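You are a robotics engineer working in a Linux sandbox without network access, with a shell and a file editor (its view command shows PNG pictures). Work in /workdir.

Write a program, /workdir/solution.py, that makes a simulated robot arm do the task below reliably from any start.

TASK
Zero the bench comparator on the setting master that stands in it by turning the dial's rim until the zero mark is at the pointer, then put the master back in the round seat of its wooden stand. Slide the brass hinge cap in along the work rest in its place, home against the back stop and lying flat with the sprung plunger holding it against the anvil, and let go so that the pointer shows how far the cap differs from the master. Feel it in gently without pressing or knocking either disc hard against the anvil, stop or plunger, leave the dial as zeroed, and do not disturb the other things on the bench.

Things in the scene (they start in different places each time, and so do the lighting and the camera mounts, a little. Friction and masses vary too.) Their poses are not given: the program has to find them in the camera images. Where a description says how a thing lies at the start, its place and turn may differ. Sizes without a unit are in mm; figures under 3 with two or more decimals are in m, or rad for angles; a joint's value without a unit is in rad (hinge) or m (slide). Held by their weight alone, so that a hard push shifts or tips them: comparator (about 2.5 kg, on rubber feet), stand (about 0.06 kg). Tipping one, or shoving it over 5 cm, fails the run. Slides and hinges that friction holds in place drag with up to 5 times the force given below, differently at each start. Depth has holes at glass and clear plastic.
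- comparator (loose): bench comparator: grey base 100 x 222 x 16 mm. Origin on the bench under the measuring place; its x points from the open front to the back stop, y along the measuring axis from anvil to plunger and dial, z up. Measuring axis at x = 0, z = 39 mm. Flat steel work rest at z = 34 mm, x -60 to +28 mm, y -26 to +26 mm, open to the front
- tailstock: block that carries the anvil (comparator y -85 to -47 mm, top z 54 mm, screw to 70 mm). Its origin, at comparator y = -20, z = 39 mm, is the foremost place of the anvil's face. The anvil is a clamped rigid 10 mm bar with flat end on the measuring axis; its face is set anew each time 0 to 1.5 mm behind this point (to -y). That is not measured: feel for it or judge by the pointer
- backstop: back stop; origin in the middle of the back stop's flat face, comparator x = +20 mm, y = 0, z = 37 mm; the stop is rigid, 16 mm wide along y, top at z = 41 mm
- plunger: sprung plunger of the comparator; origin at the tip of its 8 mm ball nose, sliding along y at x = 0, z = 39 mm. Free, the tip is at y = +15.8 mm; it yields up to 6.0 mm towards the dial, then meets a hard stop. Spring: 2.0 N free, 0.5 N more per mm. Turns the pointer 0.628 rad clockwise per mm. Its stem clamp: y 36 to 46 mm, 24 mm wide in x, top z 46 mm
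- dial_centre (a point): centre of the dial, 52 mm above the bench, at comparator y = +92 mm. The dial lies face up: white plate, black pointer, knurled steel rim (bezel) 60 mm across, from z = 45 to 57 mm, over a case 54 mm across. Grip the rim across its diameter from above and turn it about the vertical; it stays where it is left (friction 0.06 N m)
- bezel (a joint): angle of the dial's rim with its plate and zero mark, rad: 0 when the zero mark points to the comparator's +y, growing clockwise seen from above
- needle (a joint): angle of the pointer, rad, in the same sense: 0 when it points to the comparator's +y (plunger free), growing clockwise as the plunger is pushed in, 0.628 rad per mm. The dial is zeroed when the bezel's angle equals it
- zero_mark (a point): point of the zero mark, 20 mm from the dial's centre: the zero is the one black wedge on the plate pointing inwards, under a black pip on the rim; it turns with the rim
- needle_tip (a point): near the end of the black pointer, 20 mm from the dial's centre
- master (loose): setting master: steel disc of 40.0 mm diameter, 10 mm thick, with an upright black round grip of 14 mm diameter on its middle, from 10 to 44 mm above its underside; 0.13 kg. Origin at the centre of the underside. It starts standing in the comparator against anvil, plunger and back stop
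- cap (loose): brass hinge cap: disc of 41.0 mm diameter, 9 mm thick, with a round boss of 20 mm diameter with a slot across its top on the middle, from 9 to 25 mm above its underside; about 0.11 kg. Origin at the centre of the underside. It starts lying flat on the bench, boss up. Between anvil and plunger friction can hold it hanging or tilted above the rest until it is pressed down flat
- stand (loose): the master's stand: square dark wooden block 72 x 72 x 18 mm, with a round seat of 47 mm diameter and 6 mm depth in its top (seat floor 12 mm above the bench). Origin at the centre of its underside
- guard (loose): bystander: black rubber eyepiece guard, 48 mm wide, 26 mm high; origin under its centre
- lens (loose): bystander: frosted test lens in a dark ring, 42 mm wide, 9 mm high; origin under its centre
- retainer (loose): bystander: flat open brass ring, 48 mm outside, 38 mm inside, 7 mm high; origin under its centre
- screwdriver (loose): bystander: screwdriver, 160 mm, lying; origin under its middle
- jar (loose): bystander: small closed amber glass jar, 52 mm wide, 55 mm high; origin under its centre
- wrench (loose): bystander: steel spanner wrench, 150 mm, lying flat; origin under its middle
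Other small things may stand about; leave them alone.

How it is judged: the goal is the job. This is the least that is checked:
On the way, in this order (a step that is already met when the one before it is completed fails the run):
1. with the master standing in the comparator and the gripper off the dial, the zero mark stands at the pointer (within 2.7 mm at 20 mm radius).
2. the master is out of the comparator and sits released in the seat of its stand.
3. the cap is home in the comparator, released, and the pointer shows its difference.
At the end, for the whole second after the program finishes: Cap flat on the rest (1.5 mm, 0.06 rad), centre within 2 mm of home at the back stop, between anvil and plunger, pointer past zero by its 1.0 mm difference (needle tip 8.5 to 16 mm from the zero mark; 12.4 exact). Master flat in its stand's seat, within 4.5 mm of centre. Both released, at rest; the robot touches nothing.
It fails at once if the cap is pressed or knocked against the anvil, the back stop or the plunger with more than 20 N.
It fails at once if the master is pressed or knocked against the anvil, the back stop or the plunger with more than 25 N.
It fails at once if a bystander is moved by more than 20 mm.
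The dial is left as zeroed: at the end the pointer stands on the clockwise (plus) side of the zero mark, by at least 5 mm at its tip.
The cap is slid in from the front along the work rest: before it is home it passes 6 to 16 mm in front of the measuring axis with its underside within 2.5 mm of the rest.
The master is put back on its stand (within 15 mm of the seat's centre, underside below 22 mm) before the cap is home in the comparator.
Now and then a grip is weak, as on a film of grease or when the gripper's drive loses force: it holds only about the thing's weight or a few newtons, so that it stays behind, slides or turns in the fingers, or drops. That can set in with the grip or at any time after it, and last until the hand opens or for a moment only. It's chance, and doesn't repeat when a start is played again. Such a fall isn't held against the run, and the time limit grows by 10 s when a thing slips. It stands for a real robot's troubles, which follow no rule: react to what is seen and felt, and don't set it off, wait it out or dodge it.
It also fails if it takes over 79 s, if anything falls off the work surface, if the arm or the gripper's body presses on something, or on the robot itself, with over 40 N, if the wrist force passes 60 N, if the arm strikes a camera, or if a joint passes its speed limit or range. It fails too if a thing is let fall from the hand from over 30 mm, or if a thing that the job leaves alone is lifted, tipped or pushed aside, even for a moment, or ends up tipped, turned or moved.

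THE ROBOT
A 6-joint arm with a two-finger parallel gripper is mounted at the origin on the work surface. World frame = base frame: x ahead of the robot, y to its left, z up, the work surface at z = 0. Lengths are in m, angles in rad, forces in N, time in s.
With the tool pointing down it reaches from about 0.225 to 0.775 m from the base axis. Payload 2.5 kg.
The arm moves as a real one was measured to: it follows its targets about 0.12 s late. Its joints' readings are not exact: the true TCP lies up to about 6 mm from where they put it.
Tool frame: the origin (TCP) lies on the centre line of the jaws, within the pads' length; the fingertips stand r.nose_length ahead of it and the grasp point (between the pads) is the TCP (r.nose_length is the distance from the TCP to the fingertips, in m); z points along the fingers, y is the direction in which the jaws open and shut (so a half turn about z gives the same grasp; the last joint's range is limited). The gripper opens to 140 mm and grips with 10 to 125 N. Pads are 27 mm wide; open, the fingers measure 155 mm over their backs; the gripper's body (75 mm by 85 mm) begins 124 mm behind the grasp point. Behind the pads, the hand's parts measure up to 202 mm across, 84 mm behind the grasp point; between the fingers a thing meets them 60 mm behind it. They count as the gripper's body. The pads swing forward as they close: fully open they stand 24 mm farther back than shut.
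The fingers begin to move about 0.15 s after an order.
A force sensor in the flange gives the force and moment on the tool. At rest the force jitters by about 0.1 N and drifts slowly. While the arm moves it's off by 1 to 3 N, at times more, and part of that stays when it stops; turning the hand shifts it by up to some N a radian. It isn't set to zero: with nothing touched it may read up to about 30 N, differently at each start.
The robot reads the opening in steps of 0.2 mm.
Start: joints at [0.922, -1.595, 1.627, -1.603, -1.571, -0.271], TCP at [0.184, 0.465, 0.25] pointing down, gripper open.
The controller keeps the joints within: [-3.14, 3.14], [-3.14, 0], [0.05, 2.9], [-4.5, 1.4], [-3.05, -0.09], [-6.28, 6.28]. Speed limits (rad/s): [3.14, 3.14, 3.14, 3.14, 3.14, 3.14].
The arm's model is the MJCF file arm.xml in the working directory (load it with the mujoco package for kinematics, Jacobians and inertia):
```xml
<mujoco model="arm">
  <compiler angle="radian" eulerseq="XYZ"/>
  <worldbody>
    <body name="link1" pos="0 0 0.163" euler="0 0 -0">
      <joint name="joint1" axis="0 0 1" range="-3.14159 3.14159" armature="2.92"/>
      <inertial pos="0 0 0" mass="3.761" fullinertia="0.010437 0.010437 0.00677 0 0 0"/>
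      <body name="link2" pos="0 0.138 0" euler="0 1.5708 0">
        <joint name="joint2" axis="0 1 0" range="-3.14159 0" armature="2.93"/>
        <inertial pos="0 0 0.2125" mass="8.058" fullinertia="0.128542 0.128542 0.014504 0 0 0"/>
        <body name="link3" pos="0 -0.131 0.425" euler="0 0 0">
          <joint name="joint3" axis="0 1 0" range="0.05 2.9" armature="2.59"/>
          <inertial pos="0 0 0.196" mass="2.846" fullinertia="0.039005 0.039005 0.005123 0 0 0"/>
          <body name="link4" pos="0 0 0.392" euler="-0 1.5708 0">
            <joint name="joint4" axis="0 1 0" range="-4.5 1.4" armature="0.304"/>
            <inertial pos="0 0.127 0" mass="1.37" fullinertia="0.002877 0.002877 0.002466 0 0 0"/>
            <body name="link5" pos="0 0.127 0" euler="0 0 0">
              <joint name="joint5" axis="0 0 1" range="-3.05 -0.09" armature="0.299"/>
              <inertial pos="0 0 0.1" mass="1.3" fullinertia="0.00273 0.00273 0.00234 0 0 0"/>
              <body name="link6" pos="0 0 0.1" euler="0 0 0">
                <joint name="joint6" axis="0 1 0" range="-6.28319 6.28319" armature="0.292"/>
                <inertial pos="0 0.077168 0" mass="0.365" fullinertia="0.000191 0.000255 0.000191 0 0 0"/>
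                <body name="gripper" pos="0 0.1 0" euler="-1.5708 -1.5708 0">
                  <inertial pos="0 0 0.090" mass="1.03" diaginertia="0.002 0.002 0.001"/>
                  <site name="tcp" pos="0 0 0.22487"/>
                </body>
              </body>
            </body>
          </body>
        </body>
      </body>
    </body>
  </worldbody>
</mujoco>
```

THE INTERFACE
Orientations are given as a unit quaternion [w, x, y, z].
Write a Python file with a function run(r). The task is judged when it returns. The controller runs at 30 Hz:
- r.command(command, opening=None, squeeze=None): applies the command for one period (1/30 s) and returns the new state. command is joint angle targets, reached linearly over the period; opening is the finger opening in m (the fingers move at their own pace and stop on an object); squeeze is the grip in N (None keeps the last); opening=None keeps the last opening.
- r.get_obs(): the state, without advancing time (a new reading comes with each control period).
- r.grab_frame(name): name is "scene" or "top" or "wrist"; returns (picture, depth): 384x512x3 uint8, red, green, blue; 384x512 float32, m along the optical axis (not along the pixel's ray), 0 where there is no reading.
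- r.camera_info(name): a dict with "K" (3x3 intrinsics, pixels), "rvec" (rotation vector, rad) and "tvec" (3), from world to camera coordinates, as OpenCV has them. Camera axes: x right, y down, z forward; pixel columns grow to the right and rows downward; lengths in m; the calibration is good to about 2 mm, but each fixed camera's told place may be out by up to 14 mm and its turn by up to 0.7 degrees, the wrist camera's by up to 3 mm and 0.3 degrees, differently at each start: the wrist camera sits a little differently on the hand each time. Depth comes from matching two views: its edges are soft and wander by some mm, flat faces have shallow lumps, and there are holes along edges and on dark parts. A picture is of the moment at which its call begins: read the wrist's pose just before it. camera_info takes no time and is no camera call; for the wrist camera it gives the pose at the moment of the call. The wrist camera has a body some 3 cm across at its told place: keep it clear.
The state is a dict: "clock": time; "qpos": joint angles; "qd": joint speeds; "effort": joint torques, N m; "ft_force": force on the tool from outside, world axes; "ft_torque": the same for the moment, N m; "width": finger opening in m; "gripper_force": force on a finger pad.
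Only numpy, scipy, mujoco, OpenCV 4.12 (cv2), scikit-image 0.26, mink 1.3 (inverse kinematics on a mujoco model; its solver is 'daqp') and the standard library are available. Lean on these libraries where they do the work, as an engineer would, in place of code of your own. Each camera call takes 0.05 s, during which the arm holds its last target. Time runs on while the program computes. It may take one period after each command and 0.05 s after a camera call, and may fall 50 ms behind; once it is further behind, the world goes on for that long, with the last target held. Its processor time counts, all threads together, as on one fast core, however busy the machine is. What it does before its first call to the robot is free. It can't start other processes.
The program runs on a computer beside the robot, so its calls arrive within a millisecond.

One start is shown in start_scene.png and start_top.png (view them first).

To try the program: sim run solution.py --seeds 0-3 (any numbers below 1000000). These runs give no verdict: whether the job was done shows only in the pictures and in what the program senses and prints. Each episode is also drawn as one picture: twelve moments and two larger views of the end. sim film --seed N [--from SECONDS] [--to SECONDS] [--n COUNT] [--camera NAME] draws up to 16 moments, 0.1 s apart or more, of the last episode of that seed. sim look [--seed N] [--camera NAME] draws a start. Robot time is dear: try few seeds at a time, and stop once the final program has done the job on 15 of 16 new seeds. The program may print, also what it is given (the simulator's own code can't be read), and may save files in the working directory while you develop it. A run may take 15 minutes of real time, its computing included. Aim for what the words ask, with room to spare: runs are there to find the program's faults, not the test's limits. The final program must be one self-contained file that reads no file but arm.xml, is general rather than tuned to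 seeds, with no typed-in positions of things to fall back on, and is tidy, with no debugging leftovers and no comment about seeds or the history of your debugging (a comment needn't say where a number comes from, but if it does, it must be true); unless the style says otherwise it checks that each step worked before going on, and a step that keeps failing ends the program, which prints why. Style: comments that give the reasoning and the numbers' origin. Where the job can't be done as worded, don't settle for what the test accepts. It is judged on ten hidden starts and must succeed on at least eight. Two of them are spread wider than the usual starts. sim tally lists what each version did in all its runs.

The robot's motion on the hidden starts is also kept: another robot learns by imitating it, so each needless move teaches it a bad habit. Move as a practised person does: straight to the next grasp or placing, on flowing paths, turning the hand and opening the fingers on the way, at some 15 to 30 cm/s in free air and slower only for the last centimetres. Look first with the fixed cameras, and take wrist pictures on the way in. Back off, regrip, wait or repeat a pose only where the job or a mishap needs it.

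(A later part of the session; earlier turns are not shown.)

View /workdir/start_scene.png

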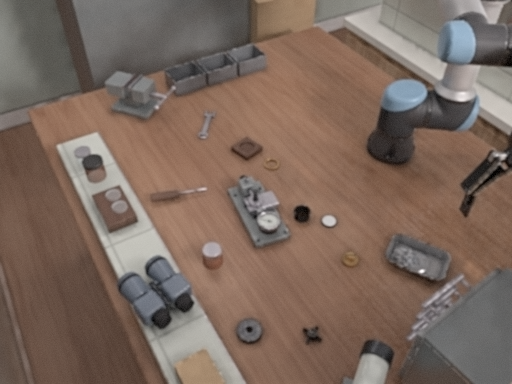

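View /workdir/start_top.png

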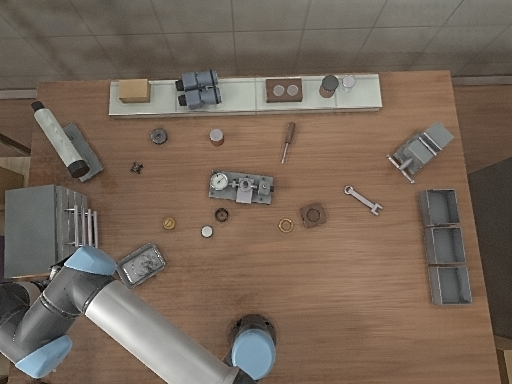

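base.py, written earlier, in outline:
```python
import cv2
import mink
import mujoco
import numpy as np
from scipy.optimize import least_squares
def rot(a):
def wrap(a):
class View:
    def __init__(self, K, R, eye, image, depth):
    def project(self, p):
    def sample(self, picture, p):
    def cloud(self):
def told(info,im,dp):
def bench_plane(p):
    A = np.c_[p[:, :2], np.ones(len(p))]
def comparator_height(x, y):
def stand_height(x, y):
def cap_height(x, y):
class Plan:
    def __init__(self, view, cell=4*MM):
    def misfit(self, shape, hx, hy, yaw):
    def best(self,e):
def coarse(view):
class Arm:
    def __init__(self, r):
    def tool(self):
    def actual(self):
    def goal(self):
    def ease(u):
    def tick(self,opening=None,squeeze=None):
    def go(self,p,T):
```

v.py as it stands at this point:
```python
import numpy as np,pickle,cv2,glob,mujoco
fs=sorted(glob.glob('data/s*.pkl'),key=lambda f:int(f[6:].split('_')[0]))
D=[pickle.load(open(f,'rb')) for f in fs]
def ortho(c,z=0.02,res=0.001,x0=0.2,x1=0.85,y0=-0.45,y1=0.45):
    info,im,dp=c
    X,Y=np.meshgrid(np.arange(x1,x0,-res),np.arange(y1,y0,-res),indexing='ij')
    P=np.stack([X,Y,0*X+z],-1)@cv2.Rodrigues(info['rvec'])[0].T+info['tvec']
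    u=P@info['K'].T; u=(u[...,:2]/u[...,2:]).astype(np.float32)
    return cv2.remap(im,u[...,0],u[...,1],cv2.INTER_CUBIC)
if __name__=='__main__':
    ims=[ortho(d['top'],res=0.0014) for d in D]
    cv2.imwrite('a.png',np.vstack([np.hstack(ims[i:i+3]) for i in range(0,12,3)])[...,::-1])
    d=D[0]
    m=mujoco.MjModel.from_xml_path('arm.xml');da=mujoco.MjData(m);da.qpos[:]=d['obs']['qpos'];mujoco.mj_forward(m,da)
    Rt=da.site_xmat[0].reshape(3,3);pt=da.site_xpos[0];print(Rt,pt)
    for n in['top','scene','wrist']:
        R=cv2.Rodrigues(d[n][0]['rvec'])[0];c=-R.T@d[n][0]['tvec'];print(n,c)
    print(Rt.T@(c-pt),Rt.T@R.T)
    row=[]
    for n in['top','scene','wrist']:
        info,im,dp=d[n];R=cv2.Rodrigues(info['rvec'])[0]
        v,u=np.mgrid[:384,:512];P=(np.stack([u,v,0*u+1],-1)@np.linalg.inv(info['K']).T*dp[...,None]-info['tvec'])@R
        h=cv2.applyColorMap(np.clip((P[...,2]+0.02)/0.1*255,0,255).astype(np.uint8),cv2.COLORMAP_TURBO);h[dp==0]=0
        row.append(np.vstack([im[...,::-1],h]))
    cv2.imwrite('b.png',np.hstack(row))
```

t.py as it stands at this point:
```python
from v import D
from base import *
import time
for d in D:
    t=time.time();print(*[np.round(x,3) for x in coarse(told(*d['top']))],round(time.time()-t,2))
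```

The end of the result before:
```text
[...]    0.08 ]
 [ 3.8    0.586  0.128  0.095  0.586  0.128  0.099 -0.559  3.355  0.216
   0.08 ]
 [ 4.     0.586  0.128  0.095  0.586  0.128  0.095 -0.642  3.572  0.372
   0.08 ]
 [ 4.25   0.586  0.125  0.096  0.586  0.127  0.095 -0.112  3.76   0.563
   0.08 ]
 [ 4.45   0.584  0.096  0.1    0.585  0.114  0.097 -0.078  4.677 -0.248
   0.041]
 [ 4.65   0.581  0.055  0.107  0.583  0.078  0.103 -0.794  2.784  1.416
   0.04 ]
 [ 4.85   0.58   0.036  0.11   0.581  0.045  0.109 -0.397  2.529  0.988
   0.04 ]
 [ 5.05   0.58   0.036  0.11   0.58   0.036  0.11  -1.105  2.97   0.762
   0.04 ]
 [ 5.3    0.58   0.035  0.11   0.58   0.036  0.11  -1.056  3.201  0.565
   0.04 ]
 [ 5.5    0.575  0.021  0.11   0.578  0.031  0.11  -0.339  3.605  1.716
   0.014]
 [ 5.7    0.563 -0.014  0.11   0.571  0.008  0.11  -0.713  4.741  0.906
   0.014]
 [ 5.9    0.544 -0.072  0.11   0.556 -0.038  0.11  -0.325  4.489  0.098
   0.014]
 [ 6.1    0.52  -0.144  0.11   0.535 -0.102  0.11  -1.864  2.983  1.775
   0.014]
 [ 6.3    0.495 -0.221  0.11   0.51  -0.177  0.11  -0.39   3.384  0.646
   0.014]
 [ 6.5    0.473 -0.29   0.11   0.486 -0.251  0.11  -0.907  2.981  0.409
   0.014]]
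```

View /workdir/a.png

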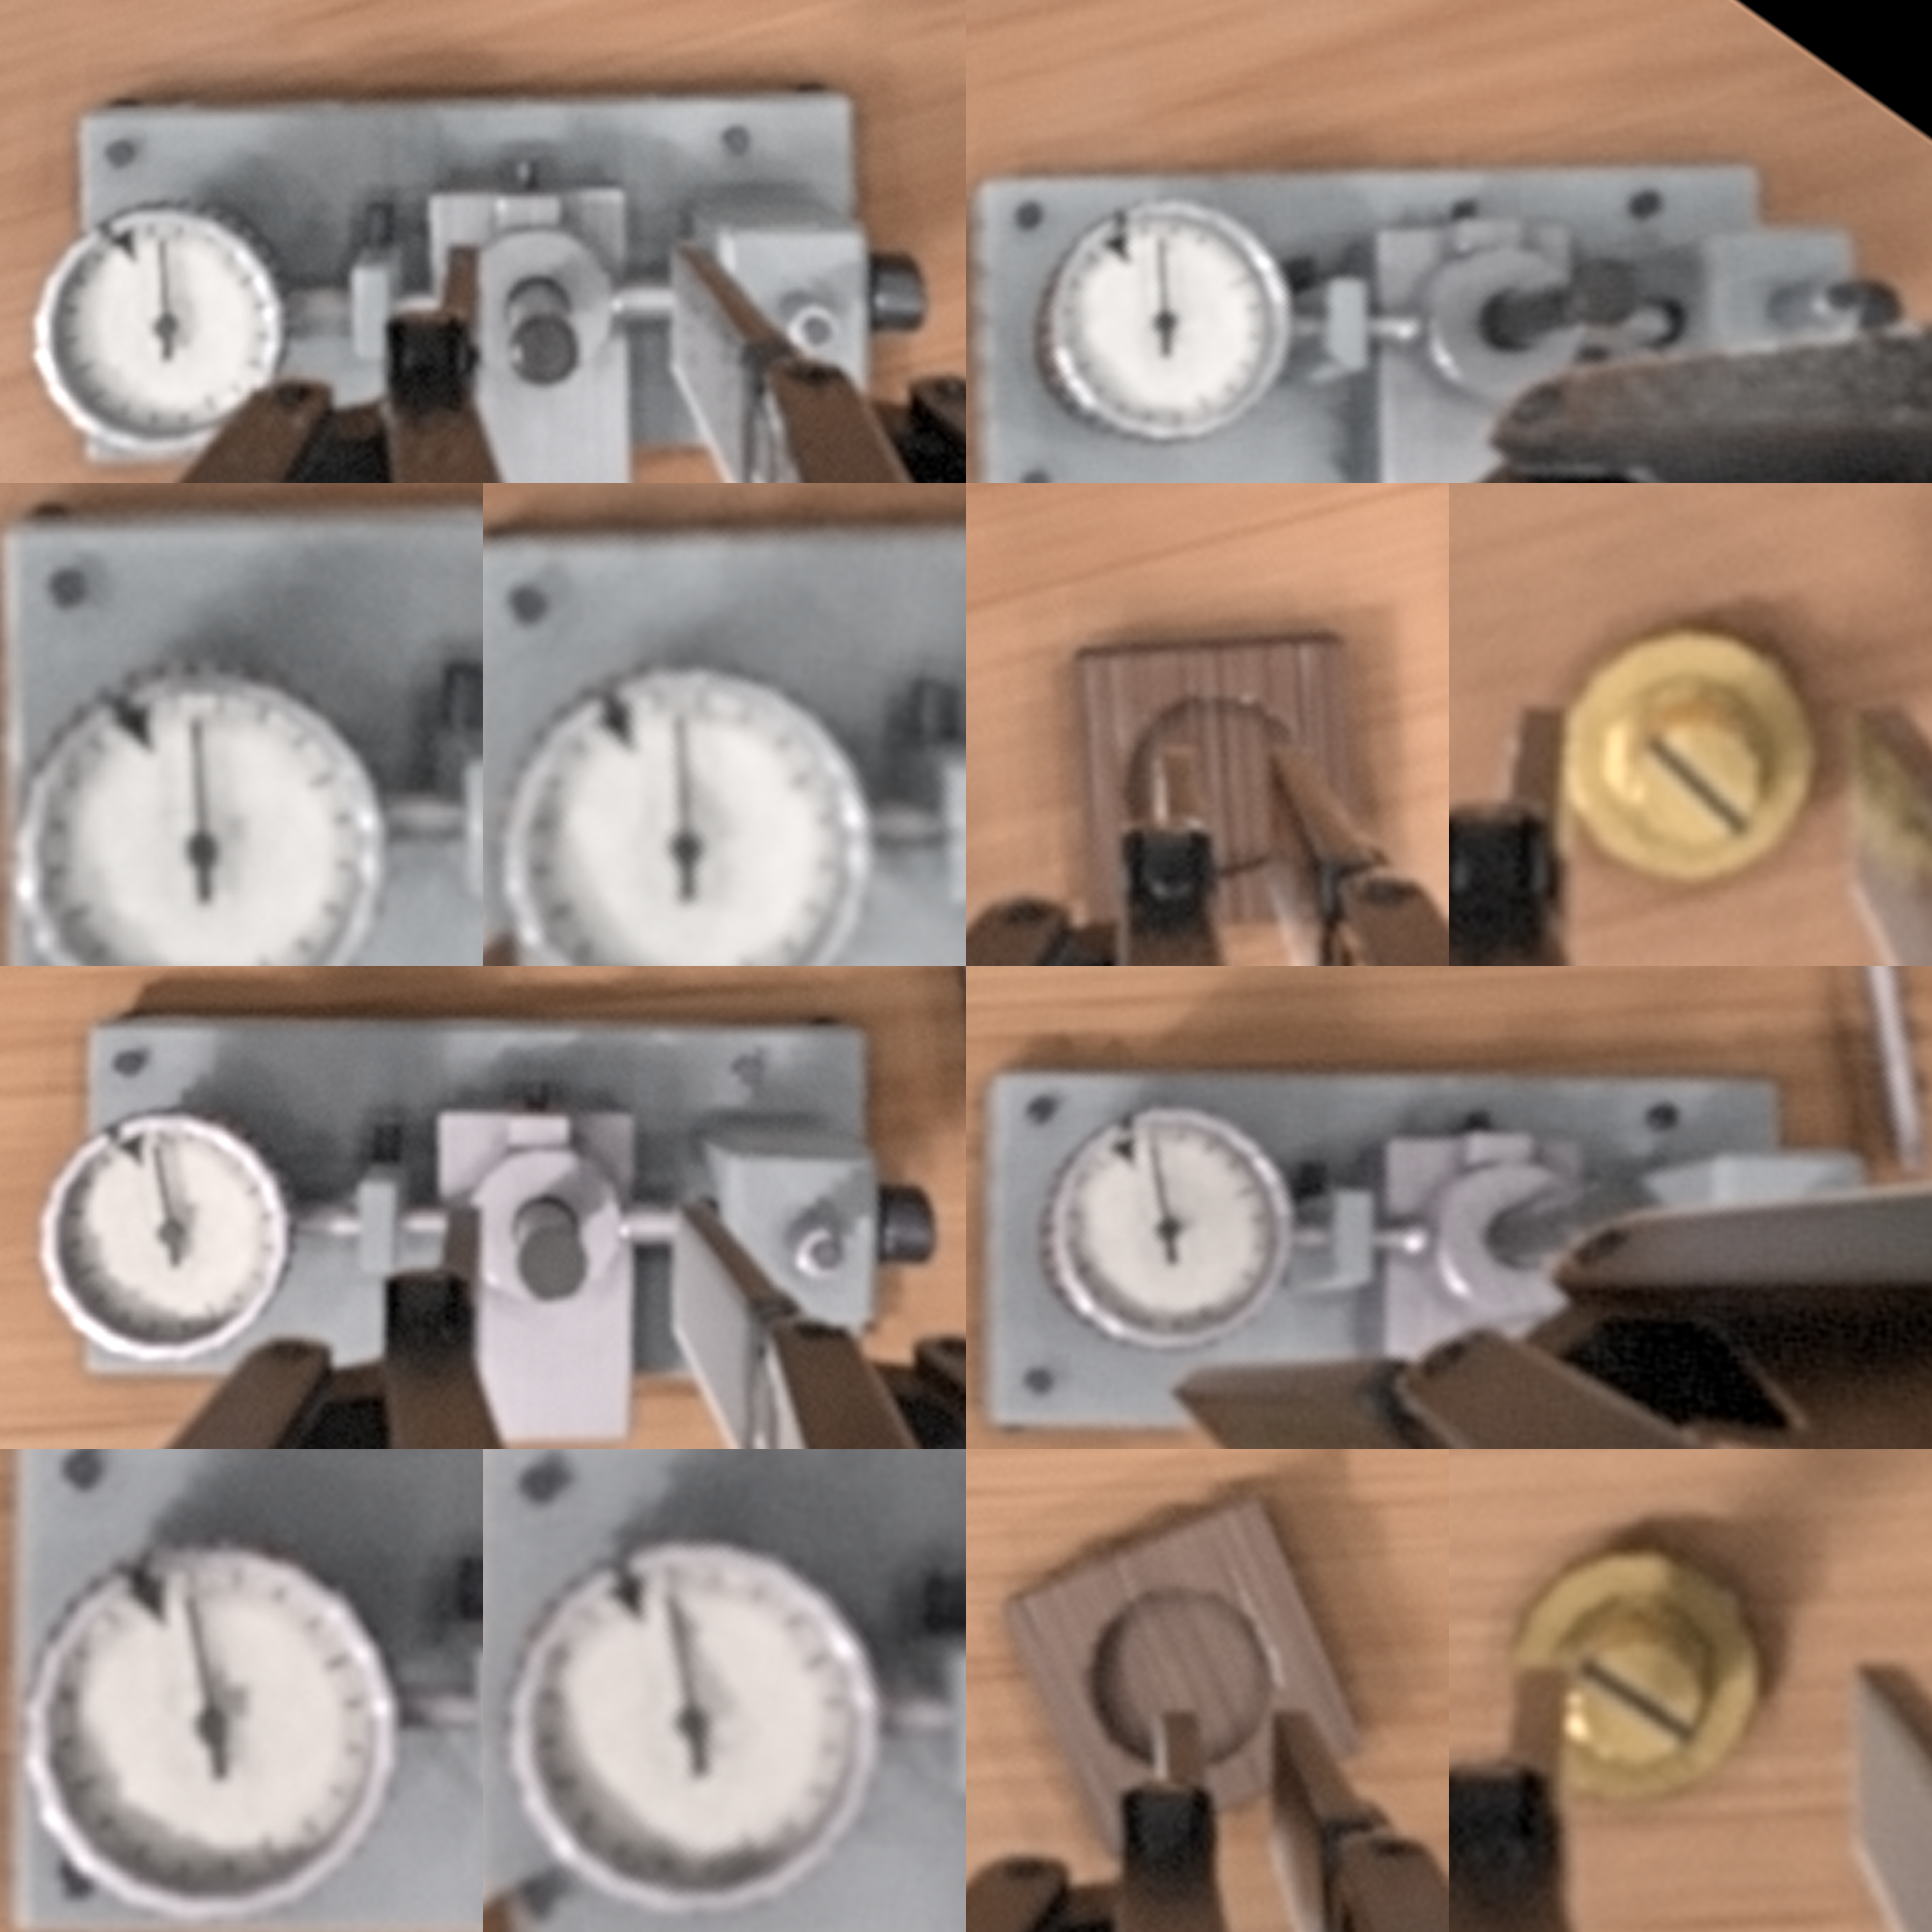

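```bash
cd /workdir; cat > fit.py <<'E'
from base import *
def segment(a,b,n):
    a,b=np.array(a,float),np.array(b,float)
    p=a+np.linspace(.08,.92,n)[:,None]*(b-a)
    return np.stack([p,p+(b-a)/np.linalg.norm(b-a)*.1])*MM
def circle(x,y,z,r,n=48):
    a=np.linspace(0,2*np.pi,n,endpoint=False)+np.array([[0],[.01]])
    return np.stack([x+r*np.cos(a),y+r*np.sin(a),0*a+z],-1)*MM
def box(x0,x1,y0,y1,z,n=20):
    c=[(x0,y0,z),(x1,y0,z),(x1,y1,z),(x0,y1,z)]
    return np.hstack([segment(c[i-1],c[i],n) for i in range(4)])
def place(m,pose):
    return np.concatenate([m[...,:2]@rot(pose[3]).T,m[...,2:]],-1)+pose[:3]
def fit_edges(view,pic,outline,x,reaches,prior,occl=True):
    x0=np.array(x,float);x=x0
    near=cv2.erode(np.where(view.depth>0,view.depth,9).astype(np.float32),np.ones((7,7),np.uint8))
    for reach in reaches:
        P=outline(x);u,u2=view.project(P)
        t=u2-u;n=t[:,::-1]*[1,-1]/np.linalg.norm(t,axis=1)[:,None]
        s=np.arange(-reach-.5,reach+.51,.125)
        q=(u[:,None]+s[:,None]*n[:,None]).astype(np.float32)
        prof=cv2.remap(pic,q[...,0],q[...,1],cv2.INTER_CUBIC).reshape(len(u),len(s),-1)
        g=np.linalg.norm(prof[:,8:]-prof[:,:-8],axis=2);s=s[4:-4]
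        i=np.argmax(g,1)
        ok=(i>0)&(i<len(s)-1)
        if occl: ok&=view.sample(near,P[:1])[0]>(P[0]-view.eye)@view.R[2]-.04
        hit=u+s[i,None]*n
        f=lambda x:np.r_[np.sum((view.project(outline(x)[0])-hit)*n,1)[ok],(x-x0)/prior*.4]
        r=least_squares(f,x,loss='cauchy',f_scale=.4,x_scale=prior,xtol=1e-4,ftol=1e-3);x=r.x
    e=r.fun[:-len(x)]
    return x,np.sum(abs(e)<.6)/len(u),hit[ok]
def draw(view,P,hit,s=5):
    u=view.project(P[0]);a=np.maximum(u.min(0).astype(int)-10,0);b=u.max(0).astype(int)+10
    im=cv2.resize(view.image[a[1]:b[1],a[0]:b[0],::-1],None,fx=s,fy=s,interpolation=cv2.INTER_CUBIC)
    for pts,c in((u,(0,0,255)),(hit,(0,255,0))):
        for p in pts:cv2.circle(im,tuple(np.round((p-a+.5)*s-.5).astype(int)),1,c,-1)
    return im
def tile(ims,n):
    h=max(i.shape[0] for i in ims);w=max(i.shape[1] for i in ims)
    ims=[np.pad(i,((0,h-i.shape[0]),(0,w-i.shape[1]),(0,0))) for i in ims];ims+=[0*ims[0]]*(-len(ims)%n)
    return np.vstack([np.hstack(ims[i:i+n]) for i in range(0,len(ims),n)])
E
cat > t.py <<'E'
from fit import *
from v import D
import pickle
m=mujoco.MjModel.from_xml_path('arm.xml');da=mujoco.MjData(m)
def tool(q):
    da.qpos[:]=q;mujoco.mj_forward(m,da);return da.site_xmat[0].reshape(3,3).copy(),da.site_xpos[0].copy()
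def pads(hw=13.5,th=7.5,tip=-5):
    return np.hstack([segment(a,b,12) for s in(1,-1) for a,b in(((-hw,70*s,tip),(hw,70*s,tip)),((hw,(70+th)*s,tip),(hw,(70+th)*s,tip-35)),((-hw,70*s,tip),(-hw,70*s,tip-25)))])
ims=[];X=[]
for d in D:
    v=told(*d['wrist']);R,p=tool(d['obs']['qpos'])
    M=pads()
    o=lambda x:(M+x)@R.T+p
    mask=cv2.GaussianBlur(cv2.medianBlur(((v.depth<.3)&(v.depth>0)).astype(np.float32),3),(0,0),1)
    x1,q,h=fit_edges(v,mask,o,np.zeros(3),[8,3],np.ones(3)*.005,False)
    x,q,h=fit_edges(v,v.image.astype(np.float32),o,x1,[3,1.5],np.ones(3)*.005,False)
    o2=lambda x:(pads(*(x[3:]/MM))+x[:3])@R.T+p
    x2,q2,_=fit_edges(v,v.image.astype(np.float32),o2,np.r_[x,.0135,.0075],[1.5,1.5],np.ones(5)*.005,False)
    print((x1/MM).round(1),(x/MM).round(2),round(q,2),(x2/MM).round(2),round(q2,2));X.append(x2)
    ims.append(draw(v,o(x),h,3))
print(np.mean(X,0)/MM)
for i in(0,1):
    F,L,(c,yaw,s,sy,k)=pickle.load(open('data/e%d.pkl'%i,'rb'))
    for j in(1,2,3,4):
        v=told(*F[j][2:]);pic=v.image.astype(np.float32)
        o=lambda x:place(circle(0,92,57,30),np.r_[x,0,yaw])
        x,q,h=fit_edges(v,pic,o,c,[12,6,3,2],np.ones(2)*.02)
        o=lambda x:place(np.hstack([circle(0,92,57,30),box(x[4]/MM-50,x[4]/MM+50,x[5]/MM-111,x[5]/MM+111,16),box(-60,28,-26,26,34,10)]),x)
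        x,q,h=fit_edges(v,pic,o,np.r_[x,0,yaw,0,.017],[6,4,2,1.5],np.array([.01,.01,.01,.1,.01,.01]))
        print(i,j,(x/MM).round(2),q)
        if j in(2,4):ims.append(draw(v,o(x),h,3))
cv2.imwrite('a.png',np.vstack([np.pad(t,((0,0),(0,1900-t.shape[1]),(0,0))) for t in(tile(ims[:4],2),tile(ims[12:],2))]))
E
python t.py
```

View /workdir/a.png

```text
[-1.3 -1.9 -3. ] [-2.02 -2.37 -4.86] 0.65 [-1.49 -2.41 -4.82 13.05  7.35] 0.65
[ 0.4  1.  -3.5] [ 0.53  0.55 -4.44] 0.64 [ 0.75  0.51 -4.59 13.64  4.98] 0.97
[-0.2 -0.1 -4.8] [-1.05 -0.11 -5.05] 0.64 [-0.62 -0.18 -5.22 13.56  6.67] 0.68
[ 0.9  0.5 -0.7] [-0.19 -0.02 -1.55] 0.64 [ 1.47 -0.1  -1.54 12.84  5.9 ] 0.65
[ 4.3  0.8 -3.5] [ 4.13  0.49 -3.43] 0.68 [ 3.8   0.49 -3.43 12.99  7.28] 0.68
[-1.4  0.8 -3.5] [-0.16  0.39 -3.53] 0.64 [-1.65  0.43 -3.45 11.85 10.96] 0.72
[-0.2  1.1 -5.6] [-1.27  1.02 -6.78] 0.54 [-1.42  1.02 -6.79 13.78  7.41] 0.61
[-0.3 -0.2 -4. ] [-1.42 -0.66 -4.83] 0.5 [-0.37 -0.77 -4.93 14.54  4.17] 0.62
[-0.5 -0.8 -4.7] [ 0.87 -1.05 -4.67] 0.58 [ 1.25 -1.08 -4.76 13.63  5.02] 0.62
[ 2.   1.4 -3.6] [ 1.68  1.1  -4.82] 0.64 [ 1.7   1.16 -4.83 13.05  7.39] 0.61
[-0.4  1.5 -2.9] [-0.1   1.02 -3.14] 0.67 [-1.51  1.05 -3.14 12.02 10.24] 0.82
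[-1.4 -2.3 -3.4] [-2.58 -2.12 -2.32] 0.58 [-2.1  -2.18 -2.22 14.    5.95] 0.62
[-0.01602972 -0.17209435 -4.14206375 13.246325    6.94356737]
0 1 [ 621.62 -143.22   -5.62 -260.19   -0.96   19.5 ] 0.5476190476190477
0 2 [ 637.   -170.      7.75 -291.1     1.64   23.58] 0.30952380952380953
0 3 [ 645.23 -155.57    5.79 -279.21    4.59   16.01] 0.30952380952380953
0 4 [ 648.57 -146.4    -3.03 -284.67   -0.97   17.68] 0.32142857142857145
1 1 [572.42  40.39  -2.1  -80.41  -0.7   17.59] 0.49404761904761907
1 2 [ 5.7397e+02  4.2180e+01 -8.2000e-01 -7.9770e+01 -4.4000e-01  1.6910e+01] 0.6488095238095238
1 3 [570.87  40.21 -13.41 -84.41   2.67  19.42] 0.4226190476190476
1 4 [ 5.7549e+02  4.2850e+01 -9.0000e-02 -7.9470e+01  1.5000e+00  1.6020e+01] 0.5
```

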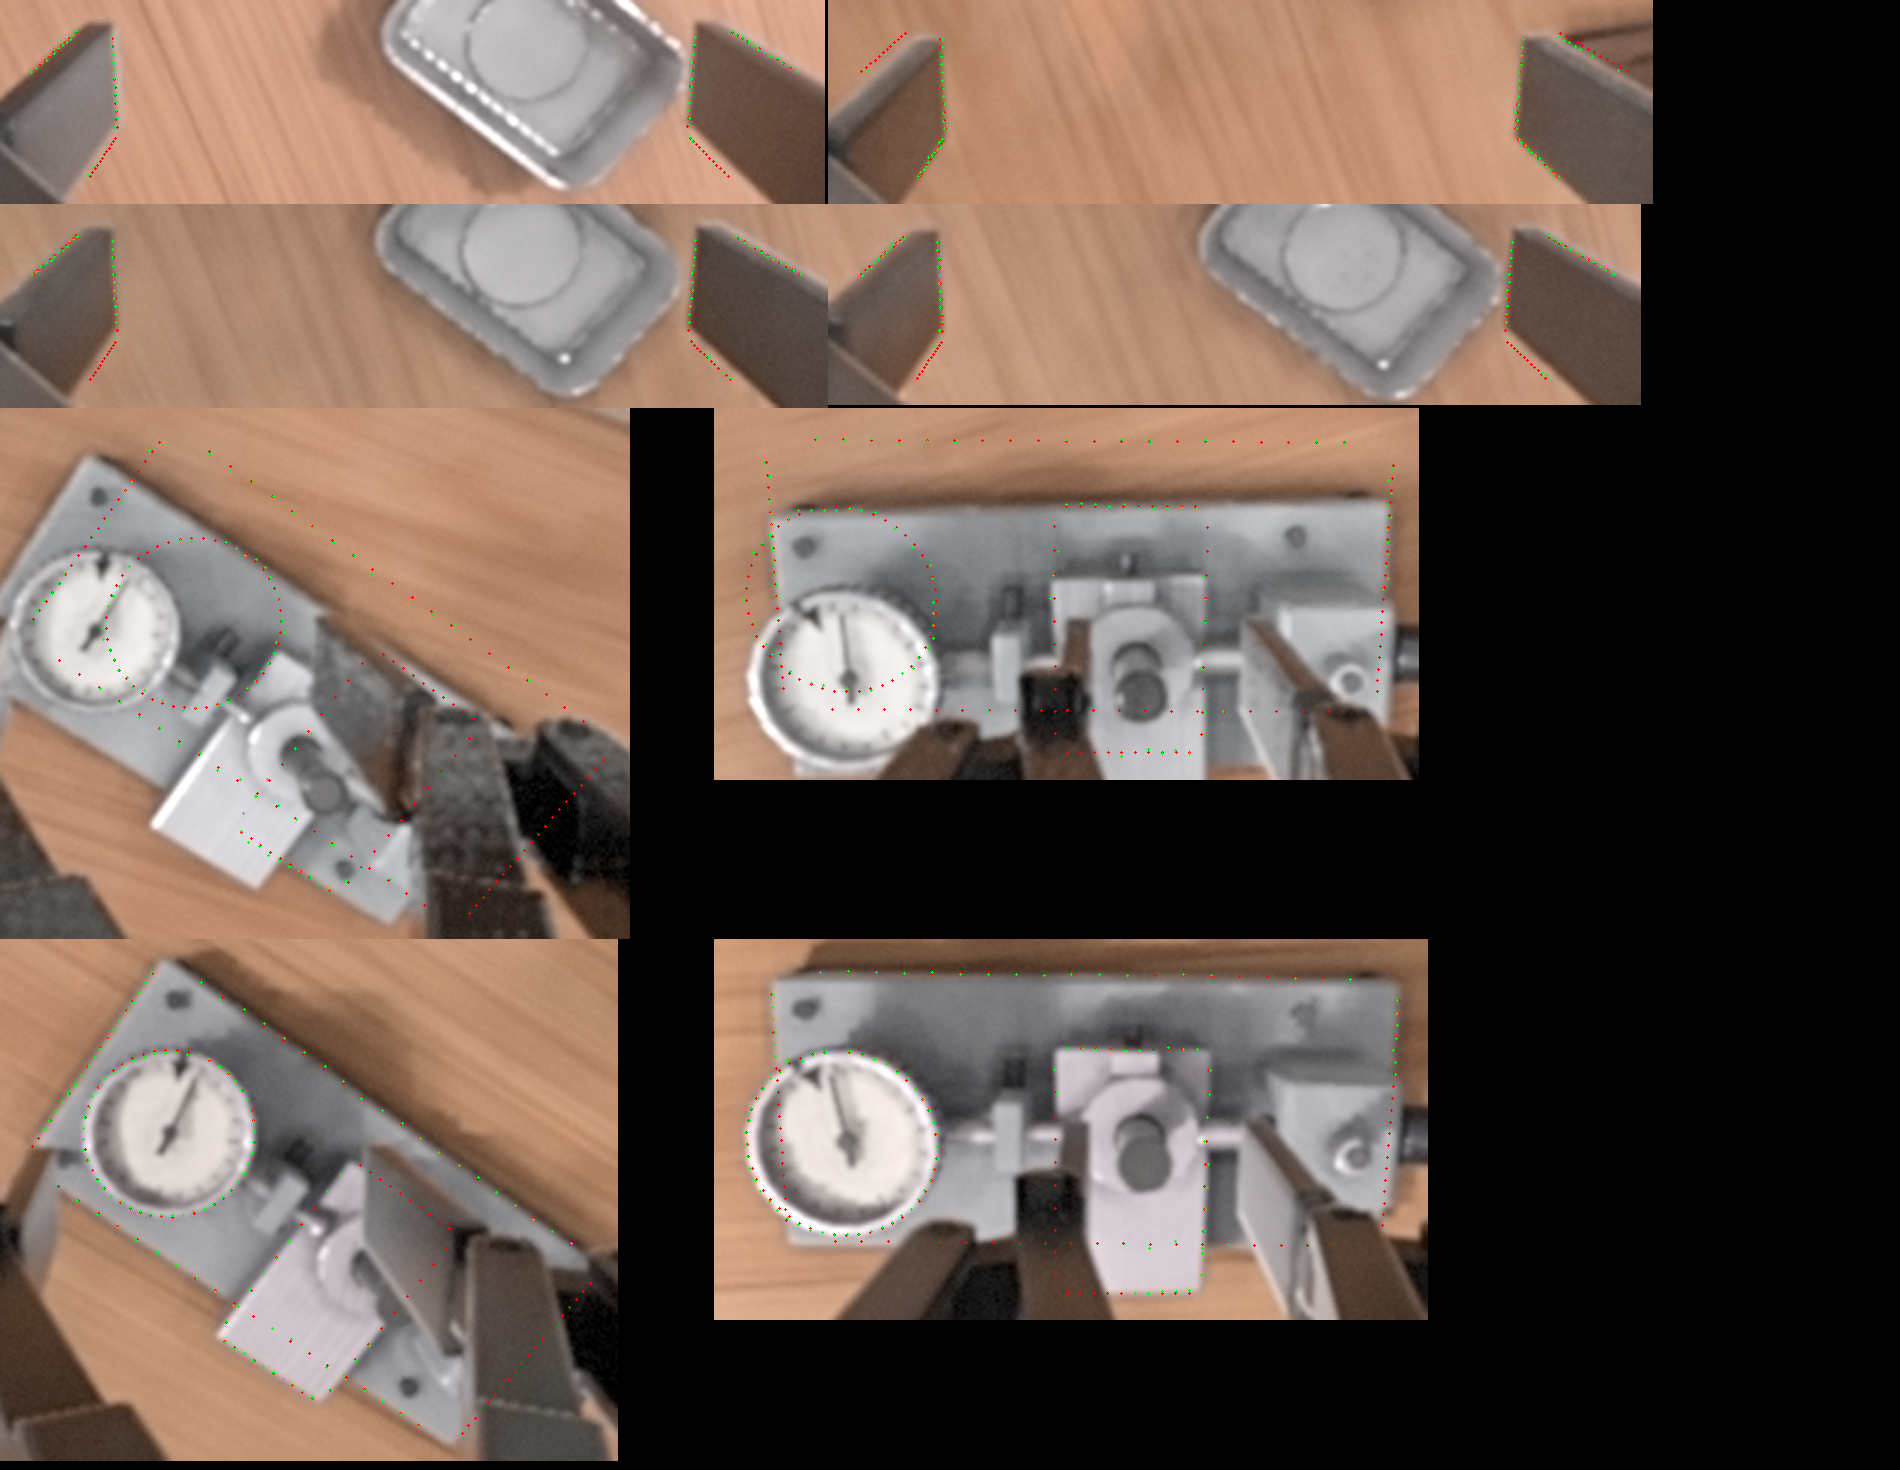

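```bash
cd /workdir; cat > t.py <<'E'
from fit import *
from v import D
import pickle
m=mujoco.MjModel.from_xml_path('arm.xml');da=mujoco.MjData(m)
def tool(q):
    da.qpos[:]=q;mujoco.mj_forward(m,da);return da.site_xmat[0].reshape(3,3).copy(),da.site_xpos[0].copy()
def pads(hw=11,th=7.5,tip=-9,g=70):
    return np.hstack([segment(a,b,n) for s in(1,-1) for a,b,n in(((-hw,g*s,tip),(hw,g*s,tip),12),((hw,(g+th)*s,tip),(hw,(g+th)*s,tip-35),12),((-hw,g*s,tip),(-hw,g*s,tip-25),12),((hw,(g+1)*s,tip),(hw,(g+th-1)*s,tip),6))])
ims=[];X=[]
for d in D:
    v=told(*d['wrist']);R,p=tool(d['obs']['qpos'])
    T=(v.cloud()-p)@R/MM
    out=[]
    for s in(1,-1):
      for z0 in(-20,-40):
        k=(abs(T[...,0])<7)&(abs(T[...,1]*s-70)<10)&(abs(T[...,2]-z0)<5);out.append(np.median(T[k][:,1]))
    M=pads()
    o=lambda x:(M+x)@R.T+p
    mask=cv2.GaussianBlur(cv2.medianBlur(((v.depth<.3)&(v.depth>0)).astype(np.float32),3),(0,0),1)
    x1,q,h=fit_edges(v,mask,o,np.zeros(3),[8,3],np.ones(3)*.005,False)
    o2=lambda x:(pads(*(x[3:]/MM))+x[:3])@R.T+p
    x2,q2,h=fit_edges(v,v.image.astype(np.float32),o2,np.r_[x1,.012,.0075],[4,3,1.5,1.5],np.ones(5)*.005,False)
    print(np.round(out,1),(x1/MM).round(1),(x2/MM).round(2),round(q2,2));X.append(x2)
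    ims.append(draw(v,o2(x2),h,4))
print(np.mean(X,0)/MM)
cv2.imwrite('a.png',tile(ims[:6],2))
E
python t.py
```

View /workdir/a.png

```text
[ 68.   68.  -71.8 -71.7] [ 1.1 -1.7  1.2] [ 0.39 -2.49 -0.78 12.55  5.53] 0.96
[ 70.5  70.6 -69.  -68.8] [0.4 1.  1. ] [-0.4   0.57 -0.58 12.5   8.79] 0.77
[ 70.2  70.1 -69.7 -69.6] [-0.3 -0.1 -0.8] [ 1.15 -0.14 -1.08 12.38  5.88] 0.93
[ 70.4  70.2 -69.7 -69.7] [0.3 0.5 3.2] [ 1.8  -0.04  2.53 12.38  6.16] 0.94
[ 71.4  70.9 -69.  -69.3] [4.2 1.  1.1] [ 3.24  0.49  0.54 12.45  5.73] 0.94
[ 71.   70.6 -69.2 -69.4] [0.4 0.7 0.9] [-1.13  0.37  0.53 12.39  5.9 ] 0.89
[ 71.2  70.8 -68.8 -68.9] [ 2.   1.4 -0.3] [ 1.06  0.94 -2.77 12.72  5.65] 0.82
[ 69.   69.  -70.4 -70.6] [-0.4 -0.5 -0.4] [ 0.89 -0.73 -0.83 12.59  5.28] 0.94
[ 69.3  68.9 -70.7 -70.8] [ 1.9 -0.6  0.2] [ 0.33 -1.02 -0.68 12.82  5.21] 0.76
[ 71.3  71.2 -68.3 -68.2] [2.3 1.7 1.5] [ 1.22  1.17 -0.74 12.56  5.68] 0.89
[ 71.4  70.8 -68.7 -68.6] [0.2 1.5 1.5] [-1.15  0.99  0.76 12.37  5.91] 0.85
[ 68.3  68.3 -71.9 -71.9] [ 0.5 -1.5  2.5] [-0.38 -2.17  1.74 12.54  5.71] 0.96
[ 0.58357549 -0.17070908 -0.11307615 12.52126517  5.95483844]
```

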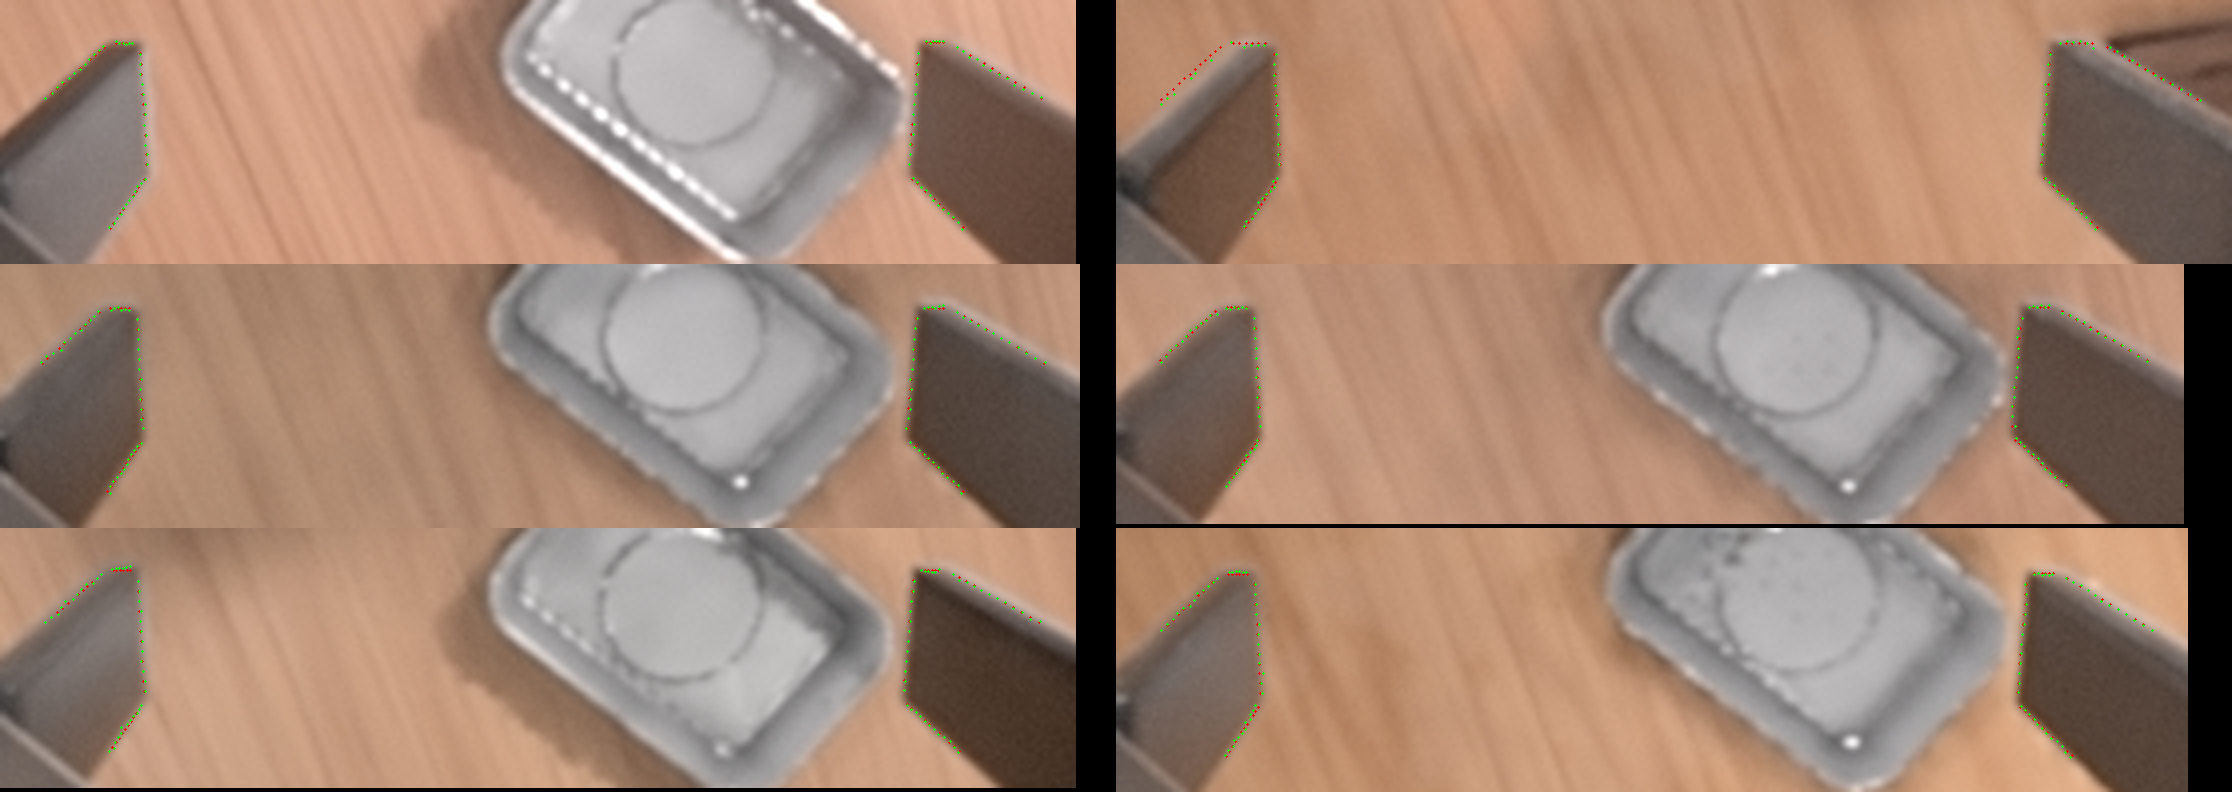

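```bash
cd /workdir; cat > t.py <<'E'
from fit import *
import pickle
ims=[]
for i in(0,1):
    F,L,(c,yaw,s,sy,k)=pickle.load(open('data/e%d.pkl'%i,'rb'))
    for j in(2,4,7):
        v=told(*F[j][2:]);z=v.cloud()[...,2]
        h=cv2.applyColorMap(np.clip((z+0.005)/(0.09 if j<7 else .04)*255,0,255).astype(np.uint8),cv2.COLORMAP_TURBO);h[v.depth==0]=0
        ims.append(cv2.resize(h[130:300,120:400],None,fx=2.3,fy=2.3,interpolation=0))
cv2.imwrite('a.png',tile(ims,3))
E
python t.py
```

View /workdir/a.png

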